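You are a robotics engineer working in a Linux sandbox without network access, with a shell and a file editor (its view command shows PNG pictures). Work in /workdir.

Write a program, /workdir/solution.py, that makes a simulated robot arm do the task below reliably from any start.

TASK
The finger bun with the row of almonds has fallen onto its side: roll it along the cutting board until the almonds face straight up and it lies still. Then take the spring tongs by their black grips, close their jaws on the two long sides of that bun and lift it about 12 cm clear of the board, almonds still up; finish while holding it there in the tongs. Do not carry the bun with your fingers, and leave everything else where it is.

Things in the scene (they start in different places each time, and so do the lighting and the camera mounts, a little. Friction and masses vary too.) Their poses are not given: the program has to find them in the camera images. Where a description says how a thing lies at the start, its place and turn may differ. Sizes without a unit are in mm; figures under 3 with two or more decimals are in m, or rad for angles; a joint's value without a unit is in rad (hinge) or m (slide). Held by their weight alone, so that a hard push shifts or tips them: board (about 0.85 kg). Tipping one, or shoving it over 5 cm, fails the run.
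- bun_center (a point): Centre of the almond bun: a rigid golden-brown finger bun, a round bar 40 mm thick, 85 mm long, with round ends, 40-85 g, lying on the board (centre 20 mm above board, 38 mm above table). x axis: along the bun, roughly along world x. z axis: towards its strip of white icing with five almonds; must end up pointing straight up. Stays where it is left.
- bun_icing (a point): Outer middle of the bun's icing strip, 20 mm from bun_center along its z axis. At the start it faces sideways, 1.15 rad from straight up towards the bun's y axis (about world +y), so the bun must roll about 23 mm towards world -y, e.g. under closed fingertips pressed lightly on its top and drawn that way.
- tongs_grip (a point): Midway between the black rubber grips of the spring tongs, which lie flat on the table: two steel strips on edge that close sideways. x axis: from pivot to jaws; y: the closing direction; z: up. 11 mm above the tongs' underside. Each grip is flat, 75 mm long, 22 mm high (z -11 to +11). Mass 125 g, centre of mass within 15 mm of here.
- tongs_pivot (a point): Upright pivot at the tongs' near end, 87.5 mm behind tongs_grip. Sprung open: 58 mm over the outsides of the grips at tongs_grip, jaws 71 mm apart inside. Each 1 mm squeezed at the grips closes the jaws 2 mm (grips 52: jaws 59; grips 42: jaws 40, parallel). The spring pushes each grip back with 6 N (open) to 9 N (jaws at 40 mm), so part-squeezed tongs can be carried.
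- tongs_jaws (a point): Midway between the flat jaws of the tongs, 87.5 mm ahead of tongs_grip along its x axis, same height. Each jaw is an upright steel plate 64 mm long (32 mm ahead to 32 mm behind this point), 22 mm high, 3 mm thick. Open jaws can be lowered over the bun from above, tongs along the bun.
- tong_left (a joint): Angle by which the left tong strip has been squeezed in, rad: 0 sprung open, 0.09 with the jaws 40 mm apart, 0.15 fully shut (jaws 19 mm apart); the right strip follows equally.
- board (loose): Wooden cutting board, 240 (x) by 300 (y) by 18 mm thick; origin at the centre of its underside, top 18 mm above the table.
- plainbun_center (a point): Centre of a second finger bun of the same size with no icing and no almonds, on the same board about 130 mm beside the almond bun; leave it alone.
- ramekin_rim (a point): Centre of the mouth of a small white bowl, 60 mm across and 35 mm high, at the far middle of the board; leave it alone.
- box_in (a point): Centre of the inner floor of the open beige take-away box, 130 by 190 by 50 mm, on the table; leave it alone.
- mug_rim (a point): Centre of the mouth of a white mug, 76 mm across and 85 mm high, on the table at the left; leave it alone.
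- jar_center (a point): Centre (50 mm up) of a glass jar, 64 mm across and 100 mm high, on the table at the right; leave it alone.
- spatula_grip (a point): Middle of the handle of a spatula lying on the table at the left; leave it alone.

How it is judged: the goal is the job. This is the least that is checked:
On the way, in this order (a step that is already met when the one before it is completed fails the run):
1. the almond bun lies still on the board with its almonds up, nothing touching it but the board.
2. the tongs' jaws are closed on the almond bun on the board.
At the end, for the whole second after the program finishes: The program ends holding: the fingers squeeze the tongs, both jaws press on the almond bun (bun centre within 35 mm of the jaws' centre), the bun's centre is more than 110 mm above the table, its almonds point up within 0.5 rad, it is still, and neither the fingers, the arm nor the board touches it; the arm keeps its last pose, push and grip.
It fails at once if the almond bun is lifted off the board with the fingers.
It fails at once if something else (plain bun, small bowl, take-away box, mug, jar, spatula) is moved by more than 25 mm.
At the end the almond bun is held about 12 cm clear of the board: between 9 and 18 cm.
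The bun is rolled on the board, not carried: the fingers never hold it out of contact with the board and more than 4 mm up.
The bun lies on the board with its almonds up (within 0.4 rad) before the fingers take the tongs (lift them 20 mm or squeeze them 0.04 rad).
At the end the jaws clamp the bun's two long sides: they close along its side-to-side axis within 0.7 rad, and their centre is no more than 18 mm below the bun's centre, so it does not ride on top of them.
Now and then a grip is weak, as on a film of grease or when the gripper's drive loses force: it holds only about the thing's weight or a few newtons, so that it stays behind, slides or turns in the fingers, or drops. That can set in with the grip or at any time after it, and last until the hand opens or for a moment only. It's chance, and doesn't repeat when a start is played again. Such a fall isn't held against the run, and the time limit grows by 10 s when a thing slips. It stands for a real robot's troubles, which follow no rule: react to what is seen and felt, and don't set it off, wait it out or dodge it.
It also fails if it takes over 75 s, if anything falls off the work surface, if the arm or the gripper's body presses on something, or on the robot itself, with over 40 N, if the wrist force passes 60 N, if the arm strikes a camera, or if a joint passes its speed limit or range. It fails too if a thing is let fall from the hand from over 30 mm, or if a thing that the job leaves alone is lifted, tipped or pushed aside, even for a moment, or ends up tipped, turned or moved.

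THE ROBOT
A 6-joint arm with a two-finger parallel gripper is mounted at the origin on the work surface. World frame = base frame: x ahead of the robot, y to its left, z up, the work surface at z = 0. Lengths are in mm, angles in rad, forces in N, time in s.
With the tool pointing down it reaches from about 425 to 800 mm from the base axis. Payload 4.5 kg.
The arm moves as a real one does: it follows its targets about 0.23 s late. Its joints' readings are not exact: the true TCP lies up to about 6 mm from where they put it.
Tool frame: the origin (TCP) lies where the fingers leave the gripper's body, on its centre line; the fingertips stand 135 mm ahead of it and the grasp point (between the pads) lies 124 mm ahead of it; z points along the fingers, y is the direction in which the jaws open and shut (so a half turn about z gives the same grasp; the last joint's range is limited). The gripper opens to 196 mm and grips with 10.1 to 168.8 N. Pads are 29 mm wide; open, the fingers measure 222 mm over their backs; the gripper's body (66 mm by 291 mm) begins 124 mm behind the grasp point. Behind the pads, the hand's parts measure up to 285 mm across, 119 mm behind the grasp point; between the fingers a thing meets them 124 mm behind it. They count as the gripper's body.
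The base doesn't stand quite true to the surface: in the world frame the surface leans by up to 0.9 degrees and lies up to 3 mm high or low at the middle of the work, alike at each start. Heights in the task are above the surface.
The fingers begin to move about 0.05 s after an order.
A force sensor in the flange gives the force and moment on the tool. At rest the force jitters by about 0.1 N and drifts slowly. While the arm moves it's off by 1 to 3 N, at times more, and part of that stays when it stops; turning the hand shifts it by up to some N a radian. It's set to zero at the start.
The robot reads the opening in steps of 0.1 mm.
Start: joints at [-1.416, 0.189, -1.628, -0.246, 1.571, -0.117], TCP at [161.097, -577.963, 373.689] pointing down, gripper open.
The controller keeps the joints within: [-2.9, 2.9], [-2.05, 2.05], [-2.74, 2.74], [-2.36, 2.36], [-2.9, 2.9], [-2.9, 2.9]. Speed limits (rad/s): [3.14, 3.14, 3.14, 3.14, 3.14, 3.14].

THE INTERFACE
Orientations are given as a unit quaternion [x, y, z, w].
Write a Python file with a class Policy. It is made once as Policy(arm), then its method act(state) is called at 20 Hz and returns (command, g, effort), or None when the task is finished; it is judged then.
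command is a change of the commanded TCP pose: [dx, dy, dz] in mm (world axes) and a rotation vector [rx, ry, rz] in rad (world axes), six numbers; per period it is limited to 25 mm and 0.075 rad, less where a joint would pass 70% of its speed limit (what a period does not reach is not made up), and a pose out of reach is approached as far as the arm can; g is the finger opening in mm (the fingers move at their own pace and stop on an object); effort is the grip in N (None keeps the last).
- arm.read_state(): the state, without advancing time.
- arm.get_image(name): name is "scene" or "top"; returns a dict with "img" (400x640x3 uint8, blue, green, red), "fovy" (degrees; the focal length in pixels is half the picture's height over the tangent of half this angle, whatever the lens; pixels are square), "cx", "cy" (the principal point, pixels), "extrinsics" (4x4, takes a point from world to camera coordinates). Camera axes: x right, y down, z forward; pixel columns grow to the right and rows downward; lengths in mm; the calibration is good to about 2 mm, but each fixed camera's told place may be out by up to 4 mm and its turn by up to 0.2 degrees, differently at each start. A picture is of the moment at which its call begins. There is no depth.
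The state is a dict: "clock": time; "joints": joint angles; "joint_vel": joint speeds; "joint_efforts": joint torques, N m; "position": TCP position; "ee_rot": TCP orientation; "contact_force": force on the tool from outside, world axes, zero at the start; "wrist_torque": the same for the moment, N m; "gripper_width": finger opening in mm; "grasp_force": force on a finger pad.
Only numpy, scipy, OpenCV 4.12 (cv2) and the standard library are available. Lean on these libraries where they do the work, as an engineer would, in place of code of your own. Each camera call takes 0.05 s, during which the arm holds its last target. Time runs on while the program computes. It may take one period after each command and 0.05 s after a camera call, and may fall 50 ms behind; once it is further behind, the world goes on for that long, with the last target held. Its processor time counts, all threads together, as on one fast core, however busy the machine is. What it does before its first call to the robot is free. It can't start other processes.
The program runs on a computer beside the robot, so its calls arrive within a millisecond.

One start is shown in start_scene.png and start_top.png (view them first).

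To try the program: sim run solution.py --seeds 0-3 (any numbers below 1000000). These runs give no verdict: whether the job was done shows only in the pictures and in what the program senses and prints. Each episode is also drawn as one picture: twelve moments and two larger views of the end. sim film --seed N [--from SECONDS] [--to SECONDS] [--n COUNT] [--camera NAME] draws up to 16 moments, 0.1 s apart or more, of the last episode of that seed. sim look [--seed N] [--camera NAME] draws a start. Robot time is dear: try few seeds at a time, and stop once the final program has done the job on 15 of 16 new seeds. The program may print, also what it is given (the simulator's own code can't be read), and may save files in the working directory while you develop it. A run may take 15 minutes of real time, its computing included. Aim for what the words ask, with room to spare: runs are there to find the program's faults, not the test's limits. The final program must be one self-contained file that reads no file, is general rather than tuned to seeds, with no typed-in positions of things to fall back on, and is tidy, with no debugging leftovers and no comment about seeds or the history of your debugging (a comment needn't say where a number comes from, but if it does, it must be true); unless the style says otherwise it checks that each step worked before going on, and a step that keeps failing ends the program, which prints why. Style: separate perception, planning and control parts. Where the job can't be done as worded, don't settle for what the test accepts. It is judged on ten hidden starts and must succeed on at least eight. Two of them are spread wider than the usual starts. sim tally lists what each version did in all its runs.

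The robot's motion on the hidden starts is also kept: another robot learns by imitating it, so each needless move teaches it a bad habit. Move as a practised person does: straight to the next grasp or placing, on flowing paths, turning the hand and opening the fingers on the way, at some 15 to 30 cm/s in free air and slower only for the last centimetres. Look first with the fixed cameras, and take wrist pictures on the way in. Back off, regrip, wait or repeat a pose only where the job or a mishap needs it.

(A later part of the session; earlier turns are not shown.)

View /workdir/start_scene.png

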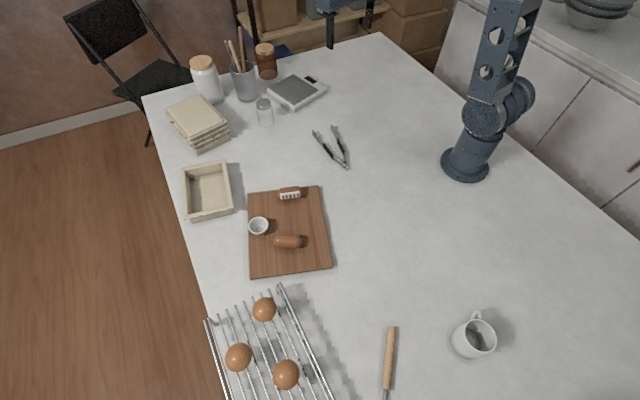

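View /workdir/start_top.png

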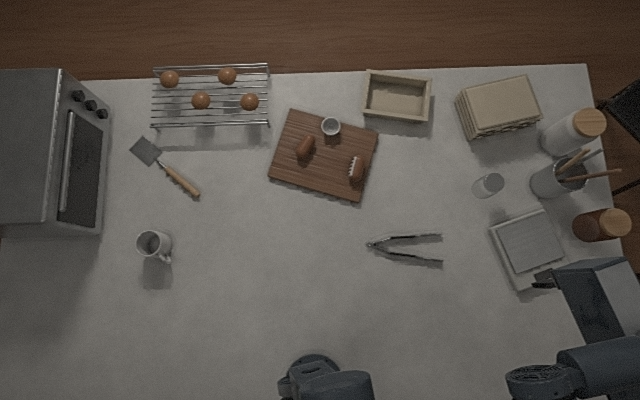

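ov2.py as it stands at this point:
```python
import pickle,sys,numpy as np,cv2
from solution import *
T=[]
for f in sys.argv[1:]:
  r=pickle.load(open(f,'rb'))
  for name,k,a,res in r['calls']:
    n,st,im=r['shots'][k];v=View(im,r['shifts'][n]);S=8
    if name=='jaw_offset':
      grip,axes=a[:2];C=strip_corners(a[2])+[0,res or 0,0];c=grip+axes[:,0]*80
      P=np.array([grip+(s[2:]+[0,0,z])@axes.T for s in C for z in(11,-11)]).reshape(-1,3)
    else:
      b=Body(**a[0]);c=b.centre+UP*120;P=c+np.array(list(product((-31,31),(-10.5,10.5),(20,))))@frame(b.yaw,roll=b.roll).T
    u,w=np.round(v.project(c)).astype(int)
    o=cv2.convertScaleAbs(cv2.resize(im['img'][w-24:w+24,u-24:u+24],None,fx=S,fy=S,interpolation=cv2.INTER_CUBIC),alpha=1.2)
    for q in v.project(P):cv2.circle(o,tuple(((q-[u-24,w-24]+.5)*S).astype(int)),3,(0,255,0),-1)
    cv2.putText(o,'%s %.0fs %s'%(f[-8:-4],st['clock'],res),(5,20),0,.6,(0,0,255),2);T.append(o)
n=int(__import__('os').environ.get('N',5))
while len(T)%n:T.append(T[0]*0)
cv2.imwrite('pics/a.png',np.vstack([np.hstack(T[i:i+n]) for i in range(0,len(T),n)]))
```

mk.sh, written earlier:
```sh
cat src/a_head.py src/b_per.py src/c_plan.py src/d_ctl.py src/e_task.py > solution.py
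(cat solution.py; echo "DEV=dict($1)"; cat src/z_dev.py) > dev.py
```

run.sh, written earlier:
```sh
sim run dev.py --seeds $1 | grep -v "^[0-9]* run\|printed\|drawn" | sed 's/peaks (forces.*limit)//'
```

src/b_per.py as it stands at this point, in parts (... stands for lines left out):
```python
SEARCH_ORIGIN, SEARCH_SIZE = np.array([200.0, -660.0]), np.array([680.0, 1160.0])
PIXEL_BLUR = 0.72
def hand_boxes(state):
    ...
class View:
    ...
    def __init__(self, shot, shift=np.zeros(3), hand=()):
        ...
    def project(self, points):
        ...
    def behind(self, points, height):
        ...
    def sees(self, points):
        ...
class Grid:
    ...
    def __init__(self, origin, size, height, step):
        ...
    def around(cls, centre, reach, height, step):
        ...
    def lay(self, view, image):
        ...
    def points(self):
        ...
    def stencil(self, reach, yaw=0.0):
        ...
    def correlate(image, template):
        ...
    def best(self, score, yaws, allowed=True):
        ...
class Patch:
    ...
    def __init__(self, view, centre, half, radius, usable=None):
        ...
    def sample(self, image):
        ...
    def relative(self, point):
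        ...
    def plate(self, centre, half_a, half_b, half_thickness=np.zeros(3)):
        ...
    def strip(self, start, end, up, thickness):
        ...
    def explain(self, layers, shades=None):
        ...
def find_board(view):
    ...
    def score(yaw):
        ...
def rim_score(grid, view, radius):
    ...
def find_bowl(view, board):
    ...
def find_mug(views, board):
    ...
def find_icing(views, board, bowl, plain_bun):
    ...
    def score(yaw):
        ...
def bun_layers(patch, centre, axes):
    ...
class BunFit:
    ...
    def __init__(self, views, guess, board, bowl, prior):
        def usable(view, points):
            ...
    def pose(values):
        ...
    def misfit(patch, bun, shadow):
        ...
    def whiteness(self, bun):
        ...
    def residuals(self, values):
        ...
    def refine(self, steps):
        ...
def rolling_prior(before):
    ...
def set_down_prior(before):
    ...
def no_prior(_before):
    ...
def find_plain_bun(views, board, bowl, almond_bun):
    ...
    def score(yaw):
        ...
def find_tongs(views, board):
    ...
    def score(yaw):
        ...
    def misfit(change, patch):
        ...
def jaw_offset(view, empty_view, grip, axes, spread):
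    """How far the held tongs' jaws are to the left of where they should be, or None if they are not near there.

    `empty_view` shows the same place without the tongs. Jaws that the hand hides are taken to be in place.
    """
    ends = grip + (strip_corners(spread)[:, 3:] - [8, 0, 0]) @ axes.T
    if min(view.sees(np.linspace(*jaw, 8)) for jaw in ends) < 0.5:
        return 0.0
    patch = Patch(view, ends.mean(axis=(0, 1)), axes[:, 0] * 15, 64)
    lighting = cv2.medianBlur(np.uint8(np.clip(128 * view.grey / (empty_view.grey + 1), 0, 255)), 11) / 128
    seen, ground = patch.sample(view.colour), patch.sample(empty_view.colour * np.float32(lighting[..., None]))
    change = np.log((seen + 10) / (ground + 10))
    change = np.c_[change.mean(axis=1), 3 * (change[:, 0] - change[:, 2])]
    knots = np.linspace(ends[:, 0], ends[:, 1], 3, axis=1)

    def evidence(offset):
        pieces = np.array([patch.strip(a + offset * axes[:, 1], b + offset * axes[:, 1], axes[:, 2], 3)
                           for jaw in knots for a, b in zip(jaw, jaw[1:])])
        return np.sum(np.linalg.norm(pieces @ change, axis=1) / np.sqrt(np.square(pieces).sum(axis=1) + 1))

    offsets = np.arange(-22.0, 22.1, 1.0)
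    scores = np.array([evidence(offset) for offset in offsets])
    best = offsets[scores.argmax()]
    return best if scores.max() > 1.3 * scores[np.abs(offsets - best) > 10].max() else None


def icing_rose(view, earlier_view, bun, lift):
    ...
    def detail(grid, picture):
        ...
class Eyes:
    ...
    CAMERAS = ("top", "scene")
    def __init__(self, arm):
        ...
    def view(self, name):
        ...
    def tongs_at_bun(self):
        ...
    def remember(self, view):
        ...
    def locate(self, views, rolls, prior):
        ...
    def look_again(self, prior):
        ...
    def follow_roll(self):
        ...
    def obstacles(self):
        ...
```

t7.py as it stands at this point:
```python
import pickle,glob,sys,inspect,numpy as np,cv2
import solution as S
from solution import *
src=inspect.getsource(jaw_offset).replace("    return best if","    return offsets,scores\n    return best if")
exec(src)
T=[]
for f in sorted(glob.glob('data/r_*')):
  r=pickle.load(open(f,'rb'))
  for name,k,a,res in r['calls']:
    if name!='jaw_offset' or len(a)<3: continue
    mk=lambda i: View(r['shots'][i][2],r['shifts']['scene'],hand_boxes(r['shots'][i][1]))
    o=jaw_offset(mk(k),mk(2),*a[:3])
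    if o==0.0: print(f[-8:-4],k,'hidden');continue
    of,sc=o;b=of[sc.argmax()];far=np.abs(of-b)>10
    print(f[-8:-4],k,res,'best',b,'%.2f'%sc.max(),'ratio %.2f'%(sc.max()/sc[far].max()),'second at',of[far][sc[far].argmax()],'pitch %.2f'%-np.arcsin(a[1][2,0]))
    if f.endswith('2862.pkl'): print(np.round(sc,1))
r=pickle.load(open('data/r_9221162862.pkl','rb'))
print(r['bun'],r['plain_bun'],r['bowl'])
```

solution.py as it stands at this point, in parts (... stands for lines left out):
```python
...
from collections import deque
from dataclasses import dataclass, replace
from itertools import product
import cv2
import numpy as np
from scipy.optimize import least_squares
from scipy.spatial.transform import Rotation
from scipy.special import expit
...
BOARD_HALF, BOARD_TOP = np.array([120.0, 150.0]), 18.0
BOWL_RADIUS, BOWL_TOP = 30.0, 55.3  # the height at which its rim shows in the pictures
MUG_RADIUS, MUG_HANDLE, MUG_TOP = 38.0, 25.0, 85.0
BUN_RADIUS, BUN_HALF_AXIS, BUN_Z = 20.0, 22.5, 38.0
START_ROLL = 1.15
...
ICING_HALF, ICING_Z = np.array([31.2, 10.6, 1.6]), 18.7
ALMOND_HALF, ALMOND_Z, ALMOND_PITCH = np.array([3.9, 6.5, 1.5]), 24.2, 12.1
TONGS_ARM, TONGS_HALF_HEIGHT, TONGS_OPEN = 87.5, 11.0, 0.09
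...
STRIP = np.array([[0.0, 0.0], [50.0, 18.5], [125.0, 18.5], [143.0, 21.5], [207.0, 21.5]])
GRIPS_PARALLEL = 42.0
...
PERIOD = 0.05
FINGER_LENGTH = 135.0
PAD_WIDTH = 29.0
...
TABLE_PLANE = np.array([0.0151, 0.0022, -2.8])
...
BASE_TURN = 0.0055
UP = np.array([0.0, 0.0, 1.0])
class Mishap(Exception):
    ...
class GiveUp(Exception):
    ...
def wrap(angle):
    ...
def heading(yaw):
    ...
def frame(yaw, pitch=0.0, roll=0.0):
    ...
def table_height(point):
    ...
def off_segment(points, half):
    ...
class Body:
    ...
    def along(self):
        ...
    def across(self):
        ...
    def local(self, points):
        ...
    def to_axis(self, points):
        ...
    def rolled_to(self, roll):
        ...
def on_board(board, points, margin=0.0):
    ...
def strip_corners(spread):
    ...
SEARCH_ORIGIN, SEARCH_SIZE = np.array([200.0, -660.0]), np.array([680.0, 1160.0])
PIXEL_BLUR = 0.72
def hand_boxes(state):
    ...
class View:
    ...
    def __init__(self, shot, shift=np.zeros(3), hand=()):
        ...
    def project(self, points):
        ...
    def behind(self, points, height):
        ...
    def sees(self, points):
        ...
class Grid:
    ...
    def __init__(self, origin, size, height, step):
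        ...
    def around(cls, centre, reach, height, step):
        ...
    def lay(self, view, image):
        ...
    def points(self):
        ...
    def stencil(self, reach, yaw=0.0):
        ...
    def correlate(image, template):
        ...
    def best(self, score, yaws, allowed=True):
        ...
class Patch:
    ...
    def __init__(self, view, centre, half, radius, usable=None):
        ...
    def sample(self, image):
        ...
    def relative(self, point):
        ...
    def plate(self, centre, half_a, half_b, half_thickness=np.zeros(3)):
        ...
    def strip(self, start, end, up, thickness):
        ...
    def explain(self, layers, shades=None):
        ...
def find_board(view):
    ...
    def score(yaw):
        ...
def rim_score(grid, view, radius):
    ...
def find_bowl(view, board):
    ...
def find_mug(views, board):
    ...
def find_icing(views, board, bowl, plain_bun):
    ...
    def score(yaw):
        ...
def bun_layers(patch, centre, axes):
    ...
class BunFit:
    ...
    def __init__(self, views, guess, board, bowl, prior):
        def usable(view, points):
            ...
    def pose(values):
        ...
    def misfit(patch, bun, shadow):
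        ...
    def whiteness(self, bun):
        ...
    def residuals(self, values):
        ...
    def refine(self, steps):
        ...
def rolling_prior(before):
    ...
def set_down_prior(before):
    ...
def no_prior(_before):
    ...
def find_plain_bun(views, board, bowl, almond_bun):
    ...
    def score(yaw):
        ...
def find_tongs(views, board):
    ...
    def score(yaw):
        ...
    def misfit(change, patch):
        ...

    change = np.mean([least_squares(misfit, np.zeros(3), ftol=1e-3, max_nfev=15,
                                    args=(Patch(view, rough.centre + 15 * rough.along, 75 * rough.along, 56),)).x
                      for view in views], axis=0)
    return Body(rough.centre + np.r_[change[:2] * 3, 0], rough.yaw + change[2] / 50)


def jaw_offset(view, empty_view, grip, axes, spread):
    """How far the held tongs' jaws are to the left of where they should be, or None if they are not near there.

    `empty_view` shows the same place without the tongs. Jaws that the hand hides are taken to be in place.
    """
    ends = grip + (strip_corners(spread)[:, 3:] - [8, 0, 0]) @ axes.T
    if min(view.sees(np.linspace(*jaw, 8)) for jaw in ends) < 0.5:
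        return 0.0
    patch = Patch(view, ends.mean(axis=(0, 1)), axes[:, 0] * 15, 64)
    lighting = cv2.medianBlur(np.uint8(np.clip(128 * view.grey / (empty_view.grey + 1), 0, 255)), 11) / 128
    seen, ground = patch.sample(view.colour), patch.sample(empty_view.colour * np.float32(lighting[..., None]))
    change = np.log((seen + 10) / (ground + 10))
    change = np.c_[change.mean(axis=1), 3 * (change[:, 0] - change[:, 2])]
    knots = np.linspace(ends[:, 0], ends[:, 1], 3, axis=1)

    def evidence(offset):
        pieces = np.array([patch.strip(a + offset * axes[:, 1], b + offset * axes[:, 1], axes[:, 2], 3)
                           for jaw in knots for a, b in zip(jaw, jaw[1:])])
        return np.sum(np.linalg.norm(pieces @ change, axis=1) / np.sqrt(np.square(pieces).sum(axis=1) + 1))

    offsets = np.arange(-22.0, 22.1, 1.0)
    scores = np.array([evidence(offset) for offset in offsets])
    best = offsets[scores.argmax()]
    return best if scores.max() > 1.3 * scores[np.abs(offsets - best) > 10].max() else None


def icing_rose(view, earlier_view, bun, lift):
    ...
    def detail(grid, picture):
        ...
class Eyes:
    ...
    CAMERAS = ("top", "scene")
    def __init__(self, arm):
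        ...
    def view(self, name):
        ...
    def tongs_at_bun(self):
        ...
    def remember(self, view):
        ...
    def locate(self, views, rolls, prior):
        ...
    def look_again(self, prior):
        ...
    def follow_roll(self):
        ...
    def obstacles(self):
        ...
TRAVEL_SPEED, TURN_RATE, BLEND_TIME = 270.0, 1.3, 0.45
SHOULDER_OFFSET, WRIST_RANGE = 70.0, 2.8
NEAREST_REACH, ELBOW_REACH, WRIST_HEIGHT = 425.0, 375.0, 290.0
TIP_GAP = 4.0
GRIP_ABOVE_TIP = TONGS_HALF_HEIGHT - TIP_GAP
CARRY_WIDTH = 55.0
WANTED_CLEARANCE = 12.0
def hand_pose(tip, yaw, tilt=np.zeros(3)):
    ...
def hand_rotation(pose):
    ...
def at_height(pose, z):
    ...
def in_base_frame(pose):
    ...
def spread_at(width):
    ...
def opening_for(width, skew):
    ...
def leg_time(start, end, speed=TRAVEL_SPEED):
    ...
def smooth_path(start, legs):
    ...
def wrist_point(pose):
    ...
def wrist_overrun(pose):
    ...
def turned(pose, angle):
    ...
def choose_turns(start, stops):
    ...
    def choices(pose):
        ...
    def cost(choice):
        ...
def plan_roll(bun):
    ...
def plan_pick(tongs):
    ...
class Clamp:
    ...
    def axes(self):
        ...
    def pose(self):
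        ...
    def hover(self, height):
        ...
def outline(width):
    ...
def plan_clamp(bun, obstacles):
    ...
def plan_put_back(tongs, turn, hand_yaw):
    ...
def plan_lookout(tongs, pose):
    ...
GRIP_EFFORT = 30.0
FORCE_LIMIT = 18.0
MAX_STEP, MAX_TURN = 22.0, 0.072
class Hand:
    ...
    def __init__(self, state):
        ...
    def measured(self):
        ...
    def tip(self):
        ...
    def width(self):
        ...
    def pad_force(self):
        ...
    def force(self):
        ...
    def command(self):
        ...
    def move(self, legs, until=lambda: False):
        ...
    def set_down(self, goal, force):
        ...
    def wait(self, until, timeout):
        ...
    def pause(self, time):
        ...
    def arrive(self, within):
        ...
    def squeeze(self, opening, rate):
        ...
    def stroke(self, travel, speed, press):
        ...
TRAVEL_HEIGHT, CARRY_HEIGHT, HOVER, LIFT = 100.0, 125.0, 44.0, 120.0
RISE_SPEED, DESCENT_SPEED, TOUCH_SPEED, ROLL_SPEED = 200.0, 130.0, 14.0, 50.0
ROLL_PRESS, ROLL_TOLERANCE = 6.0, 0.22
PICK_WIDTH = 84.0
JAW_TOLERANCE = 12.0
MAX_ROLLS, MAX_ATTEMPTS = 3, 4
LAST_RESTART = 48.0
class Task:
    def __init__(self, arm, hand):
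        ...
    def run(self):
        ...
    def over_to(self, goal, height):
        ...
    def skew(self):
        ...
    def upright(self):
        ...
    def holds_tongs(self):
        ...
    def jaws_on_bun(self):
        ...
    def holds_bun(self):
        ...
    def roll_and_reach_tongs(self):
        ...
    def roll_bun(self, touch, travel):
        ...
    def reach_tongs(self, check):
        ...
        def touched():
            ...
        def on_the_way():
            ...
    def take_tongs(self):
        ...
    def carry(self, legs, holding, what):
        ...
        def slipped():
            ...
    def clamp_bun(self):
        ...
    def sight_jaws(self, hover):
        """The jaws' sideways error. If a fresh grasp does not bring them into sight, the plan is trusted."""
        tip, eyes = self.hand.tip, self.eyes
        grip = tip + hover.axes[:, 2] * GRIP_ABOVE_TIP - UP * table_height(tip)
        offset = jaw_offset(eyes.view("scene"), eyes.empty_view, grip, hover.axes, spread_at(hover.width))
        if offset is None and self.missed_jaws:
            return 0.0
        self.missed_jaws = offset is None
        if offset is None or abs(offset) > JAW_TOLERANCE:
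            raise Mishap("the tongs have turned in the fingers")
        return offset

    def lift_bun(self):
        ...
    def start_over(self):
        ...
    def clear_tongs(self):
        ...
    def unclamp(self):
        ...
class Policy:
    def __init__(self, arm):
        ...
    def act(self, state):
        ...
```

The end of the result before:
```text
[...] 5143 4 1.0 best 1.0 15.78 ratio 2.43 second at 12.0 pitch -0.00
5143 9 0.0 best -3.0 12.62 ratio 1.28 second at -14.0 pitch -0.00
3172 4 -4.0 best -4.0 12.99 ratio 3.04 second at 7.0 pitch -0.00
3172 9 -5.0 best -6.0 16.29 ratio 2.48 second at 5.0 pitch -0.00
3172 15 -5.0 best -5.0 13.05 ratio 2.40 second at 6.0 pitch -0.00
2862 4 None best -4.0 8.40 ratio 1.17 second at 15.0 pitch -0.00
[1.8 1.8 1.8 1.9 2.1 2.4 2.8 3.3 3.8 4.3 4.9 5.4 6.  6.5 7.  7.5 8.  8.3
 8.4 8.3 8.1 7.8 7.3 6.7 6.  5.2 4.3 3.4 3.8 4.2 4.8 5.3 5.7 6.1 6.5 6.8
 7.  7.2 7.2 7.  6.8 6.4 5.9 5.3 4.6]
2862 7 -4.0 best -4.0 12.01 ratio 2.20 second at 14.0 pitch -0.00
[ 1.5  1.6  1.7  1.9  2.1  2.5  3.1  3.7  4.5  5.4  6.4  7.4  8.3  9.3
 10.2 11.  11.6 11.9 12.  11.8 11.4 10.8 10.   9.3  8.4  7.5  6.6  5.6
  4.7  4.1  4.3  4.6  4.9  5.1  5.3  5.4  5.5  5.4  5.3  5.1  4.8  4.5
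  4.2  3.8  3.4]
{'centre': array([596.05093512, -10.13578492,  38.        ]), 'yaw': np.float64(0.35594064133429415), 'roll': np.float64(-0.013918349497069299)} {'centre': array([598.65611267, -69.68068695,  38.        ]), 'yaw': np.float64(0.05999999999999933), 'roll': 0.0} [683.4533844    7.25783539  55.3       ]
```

```bash
cd /workdir && cat > t8.py <<'E'
import pickle,glob,sys,inspect,numpy as np,cv2
from solution import *
np.set_printoptions(precision=2,suppress=True,linewidth=200)
def jo(view, empty_view, grip, axes, spread):
    ends = grip + (strip_corners(spread)[:, 3:] - [8, 0, 0]) @ axes.T
    if min(view.sees(np.linspace(*jaw, 8)) for jaw in ends) < 0.5: return None
    patch = Patch(view, ends.mean(axis=(0, 1)), axes[:, 0] * 15, 64)
    lighting = cv2.medianBlur(np.uint8(np.clip(128 * view.grey / (empty_view.grey + 1), 0, 255)), 11) / 128
    seen, ground = patch.sample(view.colour), patch.sample(empty_view.colour * np.float32(lighting[..., None]))
    change = np.log((seen + 10) / (ground + 10))
    change = np.c_[change.mean(axis=1), 3 * (change[:, 0] - change[:, 2])]
    knots = np.linspace(ends[:, 0], ends[:, 1], 3, axis=1)
    def ev(o):
        F=np.array([patch.strip(a + o * axes[:, 1], b + o * axes[:, 1], axes[:, 2], 3) for jaw in knots for a, b in zip(jaw, jaw[1:])])
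        E=np.array([patch.plate((a+b)/2+o*axes[:,1]+11*axes[:,2],(b-a)/2,axes[:,1]*1.5) for jaw in knots for a, b in zip(jaw, jaw[1:])])
        n=lambda P:np.linalg.norm(P@change,axis=1)/np.sqrt(np.square(P).sum(1)+1)
        f=n(F);e=np.maximum(E@change[:,0],0)/np.sqrt(np.square(E).sum(1)+1)
        return f.sum(),(f+e).sum(),np.sqrt((f+e).reshape(2,2).sum(1).prod())*2
    of=np.arange(-22,22.1);sc=np.array([ev(o) for o in of]).T
    out=[]
    for s in sc:
        b=of[s.argmax()];out+=[b,s.max()/s[np.abs(of-b)>10].max(),s.max()]
    return np.array(out)
P,N=[],[]
for f in sorted(glob.glob('data/r_*')):
  r=pickle.load(open(f,'rb'))
  for name,k,a,res in r['calls']:
    if name!='jaw_offset' or len(a)<3: continue
    mk=lambda i: View(r['shots'][i][2],r['shifts']['scene'],hand_boxes(r['shots'][i][1]))
    if k!=4 and not(k==6 and res==0) and not f.endswith('2862.pkl'): continue
    e=mk(2) if k!=7 else mk(6)
    o=jo(mk(k),e,*a[:3])
    if o is None: continue
    P.append(o);print(f[-8:-4],k,o)
    g,ax,sp=a[:3]
    for R in (frame(.5),frame(-.5),frame(0,-.9),frame(0,.9)):
        o=jo(mk(k),e,g,ax@R,sp)
        if o is not None:N.append(o)
N=np.array(N)
for j in range(3):
    print('neg',j,len(N),[(t,int(((np.abs(N[:,3*j])<=12)&(N[:,3*j+1]>t)).sum())) for t in(1,1.1,1.2,1.3,1.5)],np.percentile(N[:,3*j+2],[50,75,90]))
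E
python3 t8.py
```

```text
0461 6 [ 0.    3.27 10.72  0.    3.38 11.49  0.    3.43 11.48]
3641 6 [2.   2.53 9.41 2.   2.39 9.81 2.   2.38 9.76]
3162 6 [-3.    1.87  9.47 -3.    1.99 10.49 -3.    1.99 10.49]
1795 6 [14.    2.59  8.62 16.    2.02  9.69 16.    2.18  9.65]
1526 6 [ 1.    4.34 11.63  1.    4.28 12.78  1.    4.47 12.77]
1832 6 [ 5.    3.26 15.89  6.    3.99 16.6   6.    4.04 16.57]
9681 6 [1.   3.09 7.17 0.   2.99 7.65 0.   3.29 7.32]
0446 4 [-1.    2.64  9.05 -1.    2.23  9.05 -6.    1.13  5.46]
8065 4 [ 2.    3.23 14.29  3.    4.07 14.87  3.    4.44 14.86]
0073 4 [-2.    2.83 14.91 -1.    3.25 17.83 -1.    3.29 17.36]
5465 4 [-3.    2.5  12.85 -2.    2.86 14.67 -2.    2.64 11.98]
2684 4 [-2.    1.78 14.52 -2.    1.72 15.51 -3.    1.91 15.46]
9906 4 [-1.    3.64 11.42 -1.    3.73 12.62 -1.    3.8  12.62]
2747 4 [ 3.    4.93 14.46  3.    4.7  16.46  3.    4.48 15.46]
8571 4 [-3.    8.13 12.77 -3.    8.68 14.34 -3.    8.43 13.52]
5542 4 [3.   2.46 9.74 3.   2.36 9.74 2.   2.44 9.2 ]
8548 4 [ 1.    2.49 15.89  1.    2.52 16.54  2.    2.85 15.77]
9107 4 [-4.    2.75 15.51 -3.    3.68 18.22 -3.    3.59 17.76]
5143 4 [ 1.    2.43 15.78  1.    2.47 16.42  2.    2.78 15.61]
3172 4 [-4.    3.04 12.99 -3.    3.5  14.95 -3.    3.46 14.75]
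2862 4 [-4.    1.17  8.4  -3.    1.17  9.   -3.    1.4   8.02]
2862 7 [-4.    2.2  12.29 -3.    2.35 14.07 -2.    2.67 13.59]
neg 0 71 [(1, 13), (1.1, 10), (1.2, 9), (1.3, 8), (1.5, 6)] [ 5.95  8.68 10.66]
neg 1 71 [(1, 11), (1.1, 10), (1.2, 9), (1.3, 9), (1.5, 7)] [ 6.14  8.97 12.29]
neg 2 71 [(1, 10), (1.1, 7), (1.2, 7), (1.3, 5), (1.5, 5)] [ 4.96  8.12 11.65]
```

```bash
cd /workdir && python3 - <<'E'
p='src/b_per.py'; s=open(p).read()
old=s[s.index("    knots = np.linspace(ends[:, 0]"):s.index("    offsets = np.arange(-22.0")]
new='''    knots = np.linspace(ends[:, 0], ends[:, 1], 3, axis=1)

    def response(layers):
        return np.array(layers) @ change / np.sqrt(np.square(layers).sum(axis=1, keepdims=True) + 1)

    def evidence(offset):
        """Any change where the jaws' faces would be, and a gleam along their top edges."""
        pieces = [piece for jaw in knots + offset * axes[:, 1] for piece in zip(jaw, jaw[1:])]
        faces = [patch.strip(a, b, axes[:, 2], 3) for a, b in pieces]
        edges = [patch.plate((a + b) / 2 + TONGS_HALF_HEIGHT * axes[:, 2], (b - a) / 2, 1.5 * axes[:, 1])
                 for a, b in pieces]
        return np.linalg.norm(response(faces), axis=1).sum() + response(edges)[:, 0].clip(0).sum()

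'''
s=s.replace(old,new).replace("scores.max() > 1.3 * scores","scores.max() > 1.1 * scores")
open(p,'w').write(s)
E
sh mk.sh; python3 t7.py | grep -E "^(2862|3172|0446|8065)"; python3 - <<'E'
import cv2,numpy as np
R=[cv2.imread(f'/workdir/pics/film_66_{s}.png')[675:] for s in(101,102,103)]
cv2.imwrite('/workdir/pics/a.png',np.vstack(R))
E
```

View /workdir/pics/a.png

```text
0446 4 -1.0 best -1.0 9.05 ratio 2.23 second at 10.0 pitch 0.00
8065 4 2.0 best 3.0 14.87 ratio 4.07 second at 14.0 pitch 0.00
3172 4 -4.0 best -3.0 14.95 ratio 3.50 second at -14.0 pitch -0.00
3172 9 -5.0 best -5.0 18.27 ratio 2.70 second at -16.0 pitch -0.00
3172 15 -5.0 best -4.0 14.92 ratio 2.68 second at -15.0 pitch -0.00
2862 4 None best -3.0 9.00 ratio 1.17 second at 17.0 pitch -0.00
2862 7 -4.0 best -3.0 13.61 ratio 2.38 second at 15.0 pitch -0.00
```

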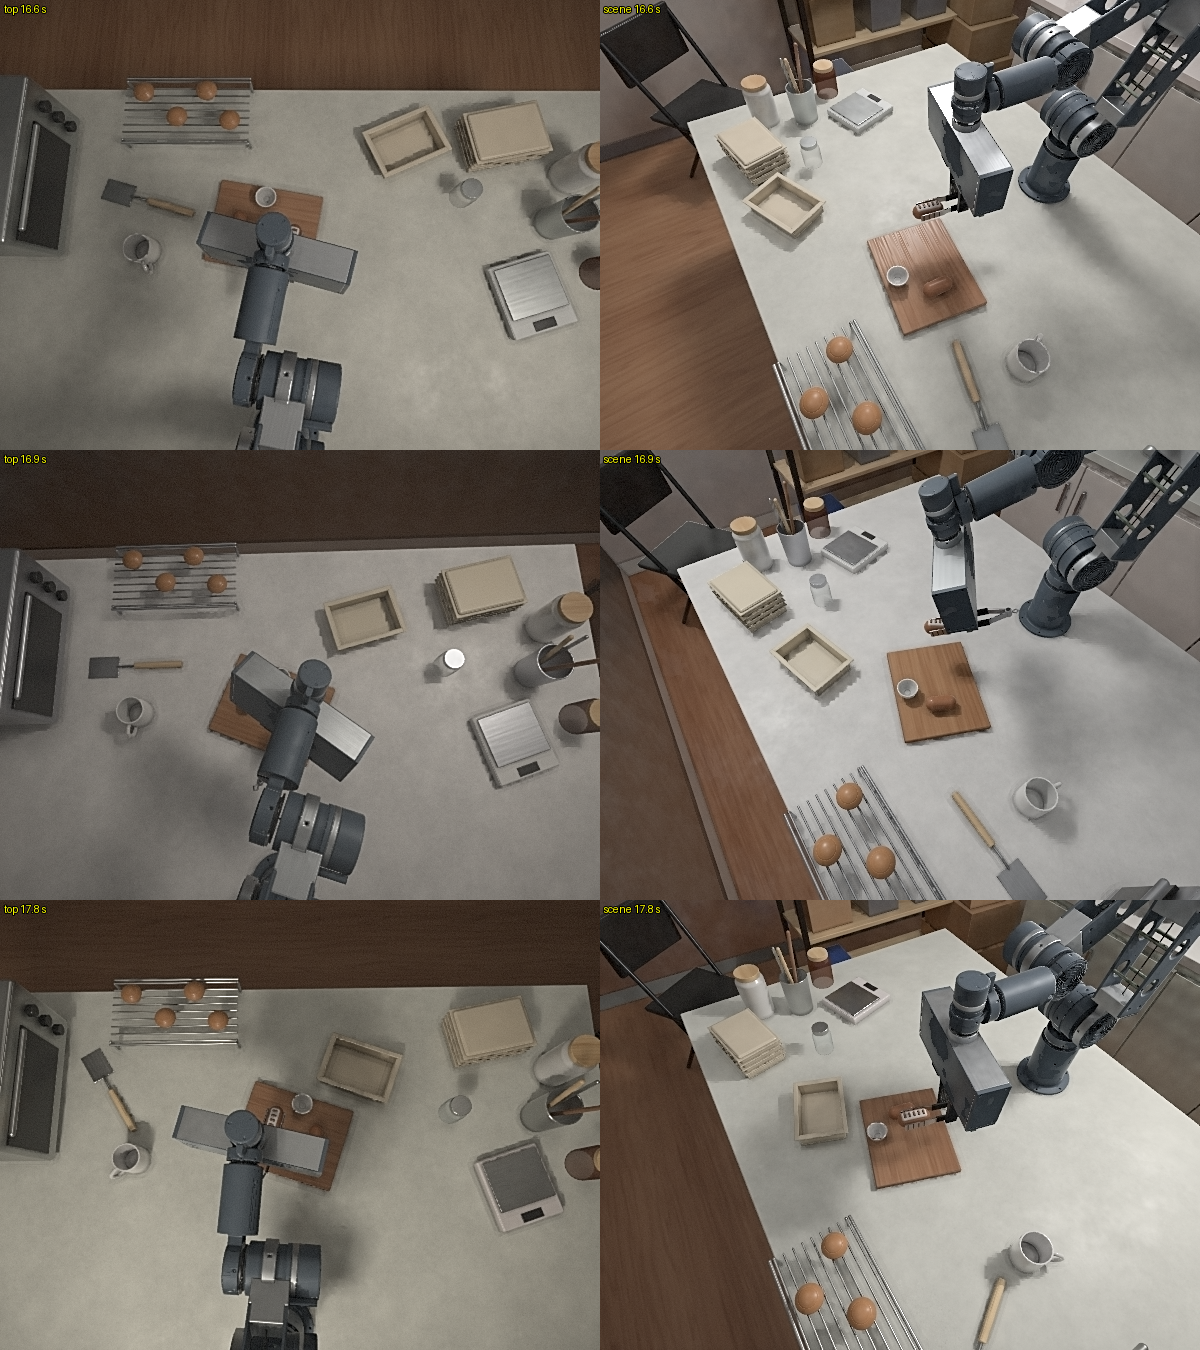

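```bash
cd /workdir && cat > val.sh <<'E'
sim run solution.py --seeds $1-$2 | grep -v "drawn\|printed" | sed 's/peaks (forces.*limit)//'
sim tally | tail -2
python3 - <<P
import cv2,glob,os,numpy as np
R=[]
for s in range($1,$2+1):
    im=cv2.imread(max(glob.glob(f'pics/film_*_{s}.png'),key=os.path.getmtime))
    first=cv2.resize(im[:225,:300][60:200,70:230],(480,420),interpolation=cv2.INTER_CUBIC)
    end=cv2.resize(im[675:,600:][120:400,140:460],(480*2,420*2),interpolation=cv2.INTER_CUBIC)
    end=cv2.resize(end,(720,630),interpolation=cv2.INTER_AREA);cv2.putText(end,str(s),(5,25),0,.9,(0,0,255),2)
    R.append(end)
cv2.imwrite('pics/a.png',cv2.convertScaleAbs(np.vstack([np.hstack(R[:2]),np.hstack(R[2:])]),alpha=1.2))
P
E
sh val.sh 200 203
```

View /workdir/pics/a.png

```text
seed 200: ran (18.42 s, 0.68 s of it while the program computed)
  : {'wrist_N': 13.84, 'joint_speed': 0.57}
seed 201: ran (17.66 s, 0.71 s of it while the program computed)
  : {'wrist_N': 13.07, 'joint_speed': 0.39}
seed 202: ran (14.92 s, 0.62 s of it while the program computed)
  : {'wrist_N': 13.35, 'joint_speed': 0.51}
seed 203: ran (16.97 s, 0.72 s of it while the program computed)
  : {'wrist_N': 12.11, 'joint_speed': 0.5}
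4 run
version 15, dev.py: 1 runs, on seeds 100; peak wrist force 13 N, highest fall 0 mm, largest shift of a thing to be left alone 0 mm
version 16, solution.py as it stands: 4 runs, on seeds 200-203; peak wrist force 14 N, highest fall 0 mm, largest shift of a thing to be left alone 0 mm
```

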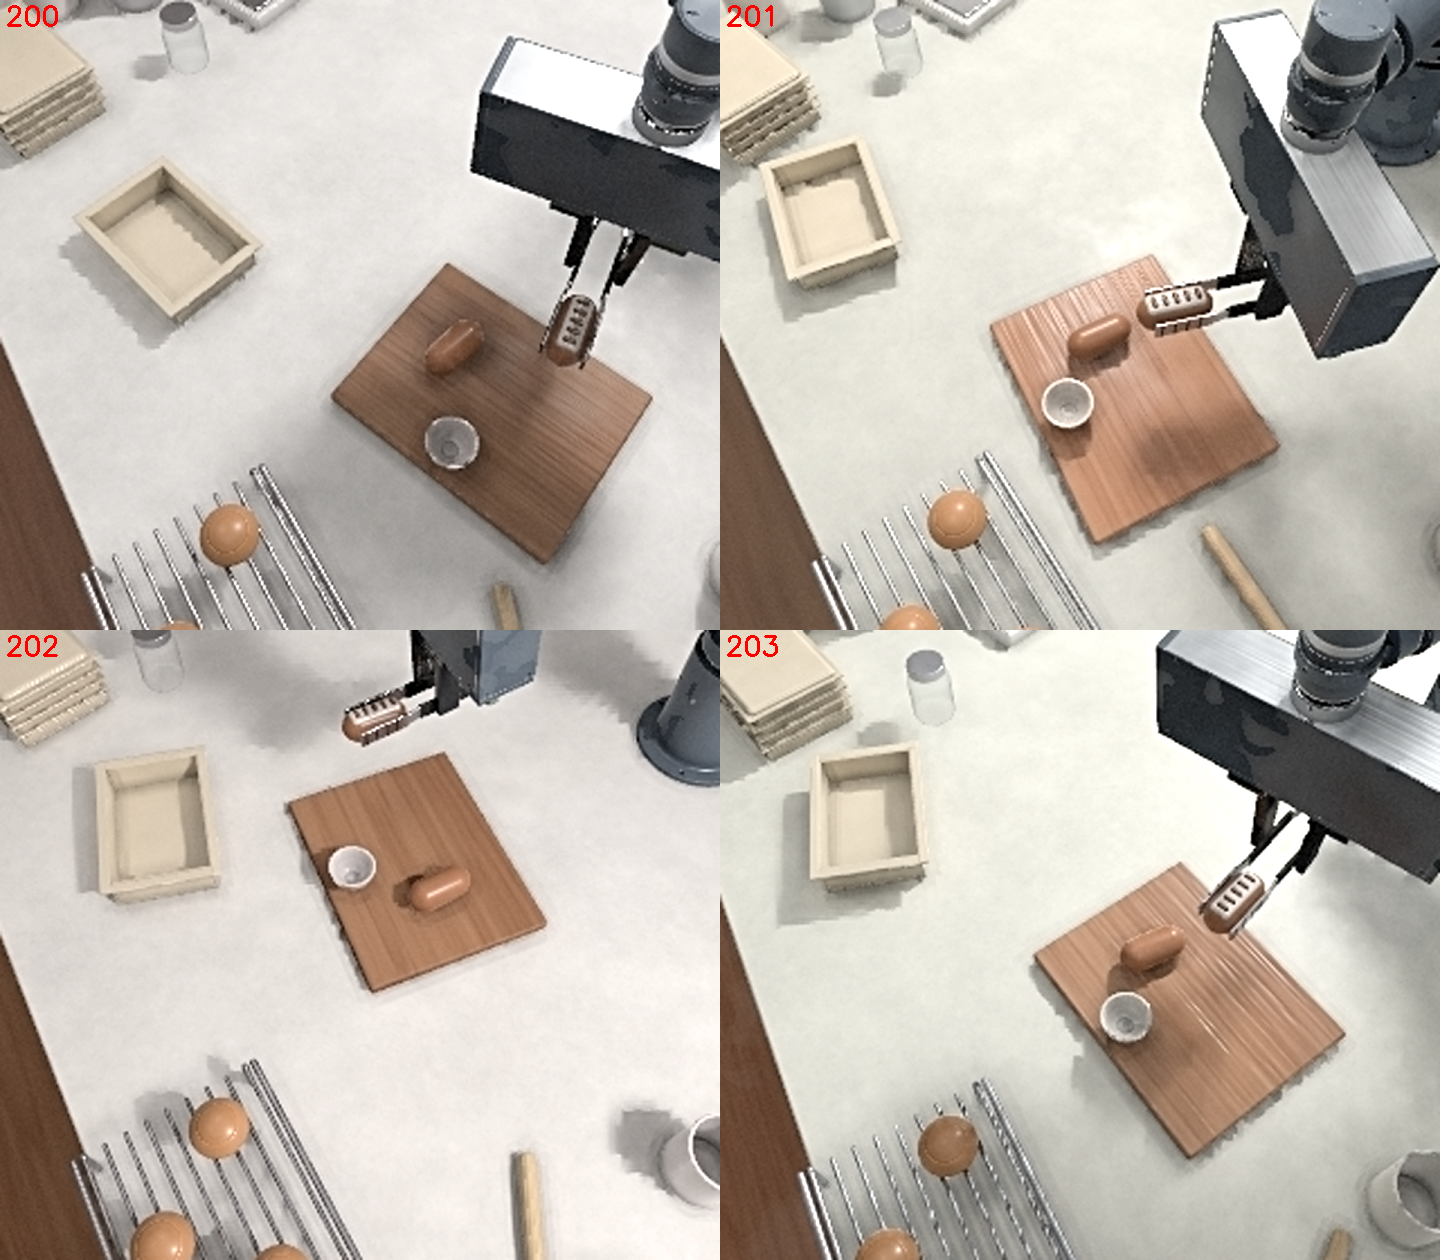

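```bash
cd /workdir && sh val.sh 204 207
```

View /workdir/pics/a.png

```text
seed 204: ran (19.32 s, 0.72 s of it while the program computed)
  : {'wrist_N': 15.37, 'joint_speed': 0.55}
seed 205: ran (18.66 s, 0.76 s of it while the program computed)
  : {'wrist_N': 12.1, 'joint_speed': 0.39}
seed 206: ran (49.58 s, 2.78 s of it while the program computed)
  : {'wrist_N': 10.79, 'joint_speed': 0.39}
    attempt 1: the tongs have turned in the fingers
    attempt 2: the tongs have turned in the fingers
seed 207: ran (15.58 s, 0.68 s of it while the program computed)
  : {'wrist_N': 10.51, 'joint_speed': 0.54}
4 run
version 15, dev.py: 1 runs, on seeds 100; peak wrist force 13 N, highest fall 0 mm, largest shift of a thing to be left alone 0 mm
version 16, solution.py as it stands: 8 runs, on seeds 200-207; peak wrist force 15 N, highest fall 0 mm, largest shift of a thing to be left alone 0 mm
```

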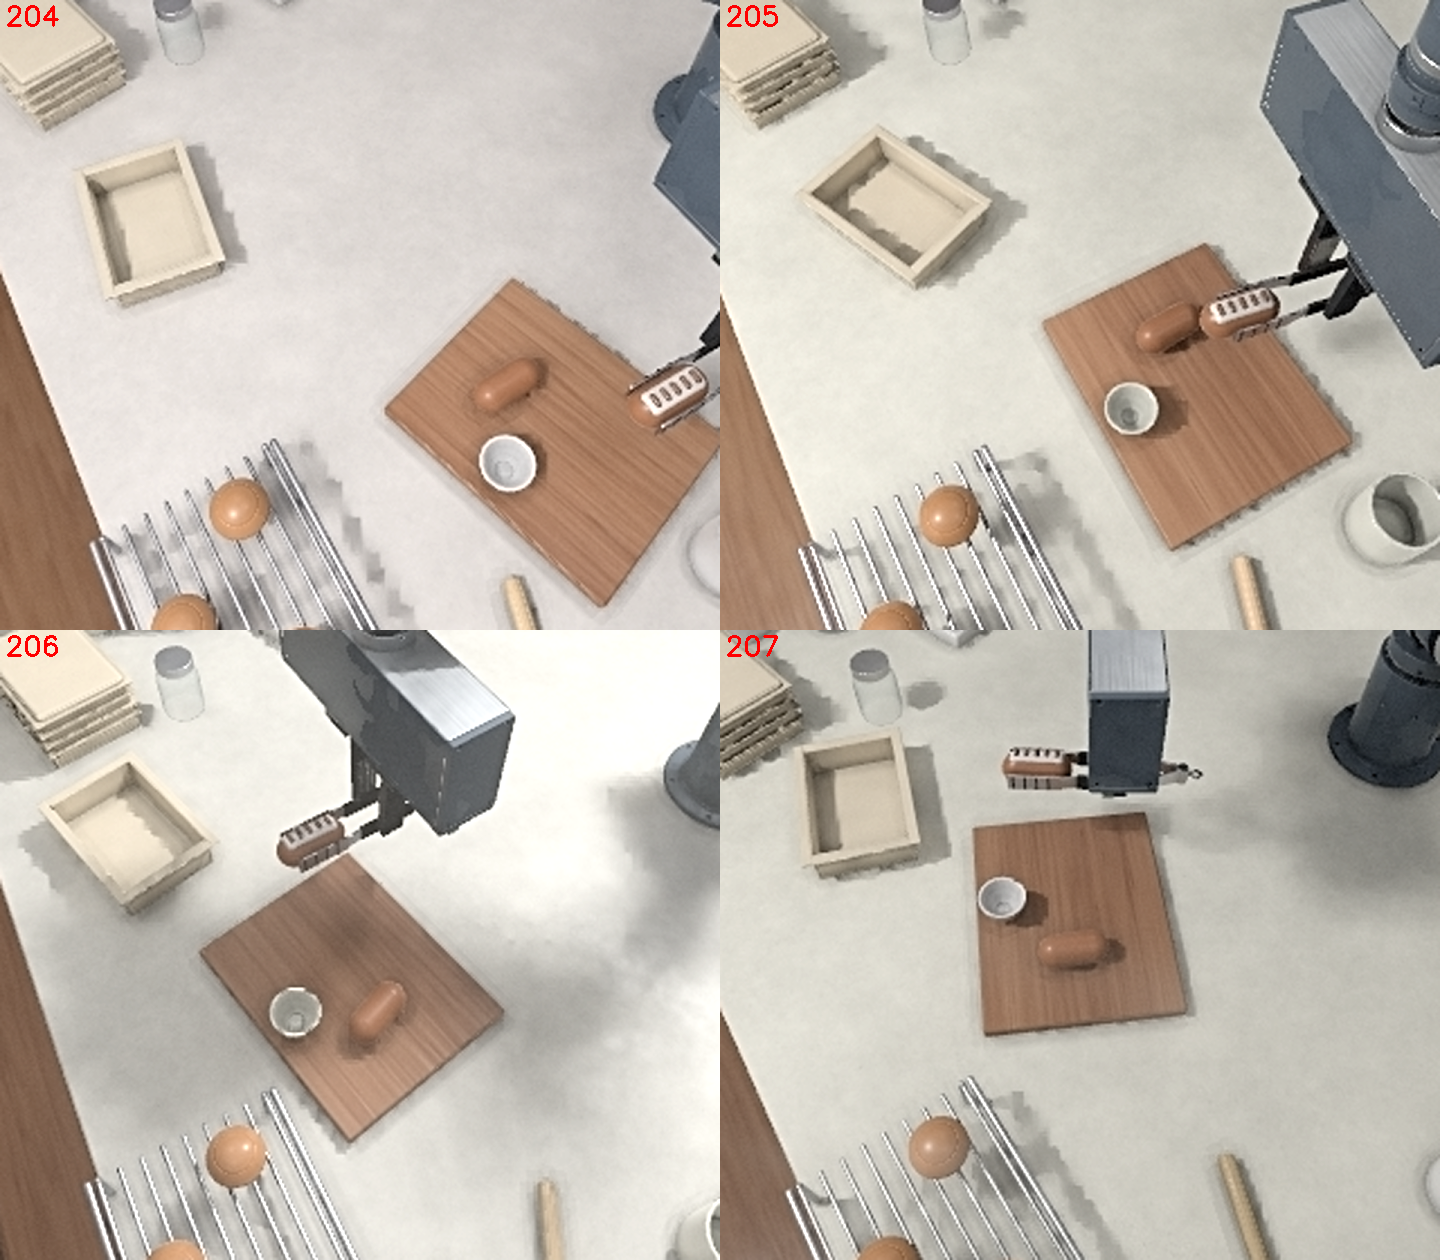

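```bash
cd /workdir && sh run.sh 206; f=$(ls -t data/r_* | head -1); N=4 python3 ov2.py $f; sed -i "s/if f.endswith('2862.pkl')/if f==sorted(glob.glob('data\/r_*'))[-1]/" t7.py; python3 t7.py | tail -16
```

View /workdir/pics/a.png

```text
seed 206: ran (49.5 s, 2.7 s of it while the program computed)
  : {'wrist_N': 10.76, 'joint_speed': 0.39}
    bun [616.82 -65.52  38.  ] [0.06 1.17] tongs [ 580.28 -232.38   11.  ] 3.47
    rolled: 0.02 skew 0.00 pitch 0.00 w 55.0 t 8.6
    jaw_offset -22.0
    attempt 1: the tongs have turned in the fingers
    again rolling_prior Body(centre=array([617.86, -88.03,  38.  ]), yaw=np.float64(0.06994549066210079), roll=np.float64(0.006682518566925595)) Body(centre=array([ 578.53, -228.66,   11.  ]), yaw=np.float64(3.4510390496603636), roll=0.0)
    rolled: 0.01 skew 0.00 pitch 0.00 w 55.0 t 24.9
    jaw_offset None
    attempt 2: the tongs have turned in the fingers
    again rolling_prior Body(centre=array([617.86, -87.78,  38.  ]), yaw=np.float64(0.07248361978447233), roll=np.float64(-0.005776284468200006)) Body(centre=array([ 579.09, -228.61,   11.  ]), yaw=np.float64(3.4469799117183406), roll=0.0)
    rolled: -0.01 skew 0.00 pitch 0.00 w 55.0 t 41.2
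    jaw_offset 2.0
    icing_rose True
    data/r_9221348134.pkl width 41.769 slow [('roll_and_reach_tongs/roll_bun/move', 0.712), ('roll_and_reach_tongs/reach_tongs/move', 1.035), ('roll_and_reach_tongs/reach_tongs/move', 1.059)]
8134 4 -22.0 best -22.0 12.45 ratio 1.25 second at 2.0 pitch -0.00
[12.4 11.9 11.3 10.6  9.8  9.   8.2  7.4  6.5  5.9  5.4  5.2  5.5  5.9
  6.4  6.9  7.4  7.9  8.4  8.8  9.3  9.6  9.8 10.  10.   9.8  9.5  9.
  8.5  7.9  7.2  6.5  5.7  4.9  4.1  3.4  2.7  2.1  1.6  1.3  1.1  1.1
  1.1  1.3  1.4]
8134 7 None best -22.0 12.63 ratio 1.23 second at 1.0 pitch -0.00
[12.6 12.1 11.5 10.8 10.   9.2  8.3  7.5  6.6  6.   5.6  5.7  6.   6.5
  7.   7.5  8.   8.4  8.9  9.3  9.7 10.1 10.2 10.3 10.1  9.8  9.3  8.7
  8.1  7.4  6.7  6.   5.2  4.4  3.7  3.   2.3  1.8  1.3  1.1  1.   1.
  1.   1.2  1.4]
8134 10 2.0 best -22.0 11.78 ratio 1.05 second at 1.0 pitch -0.00
[11.8 11.1 10.4  9.7  8.9  8.1  7.2  6.5  5.8  5.4  5.2  5.5  6.   6.5
  7.1  7.7  8.3  8.8  9.4  9.9 10.4 10.8 11.1 11.2 11.1 10.8 10.3  9.7
  8.9  8.1  7.3  6.5  5.7  4.9  4.1  3.3  2.7  2.1  1.6  1.3  1.2  1.1
  1.2  1.4  1.5]
{'centre': array([596.05093512, -10.13578492,  38.        ]), 'yaw': np.float64(0.35594064133429415), 'roll': np.float64(-0.013918349497069299)} {'centre': array([598.65611267, -69.68068695,  38.        ]), 'yaw': np.float64(0.05999999999999933), 'roll': 0.0} [683.4533844    7.25783539  55.3       ]
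```

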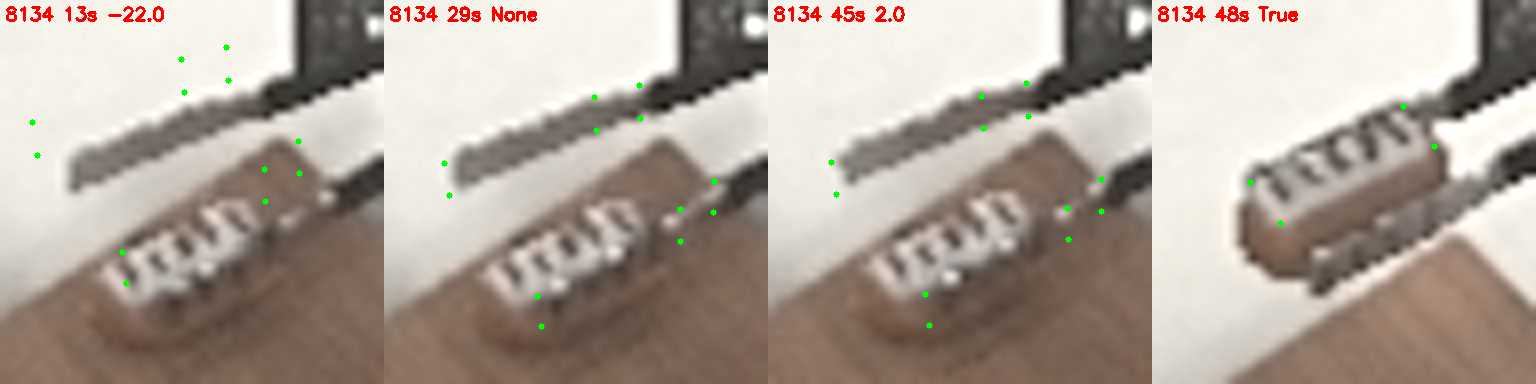

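```bash
cd /workdir && cat > t9.py <<'E'
import pickle,numpy as np,cv2
from solution import *
R=[]
for f in('data/r_9221348134.pkl','data/r_9221162862.pkl'):
  r=pickle.load(open(f,'rb'));mk=lambda i: View(r['shots'][i][2],r['shifts']['scene'],hand_boxes(r['shots'][i][1]))
  a=r['calls'][0][2];v,e=mk(4),mk(2);u,w=np.round(v.project(a[0]+a[1][:,0]*80)).astype(int)
  L=cv2.medianBlur(np.uint8(np.clip(128*v.grey/(e.grey+1),0,255)),11)/128
  ch=np.log((v.colour+10)/(e.colour*L[...,None]+10))*200+128
  R.append(np.hstack([cv2.resize(np.uint8(np.clip(x,0,255))[w-35:w+35,u-35:u+35],None,fx=6,fy=6,interpolation=0) for x in(e.colour,v.colour,ch)]))
cv2.imwrite('pics/a.png',np.vstack(R))
E
python3 t9.py
```

View /workdir/pics/a.png

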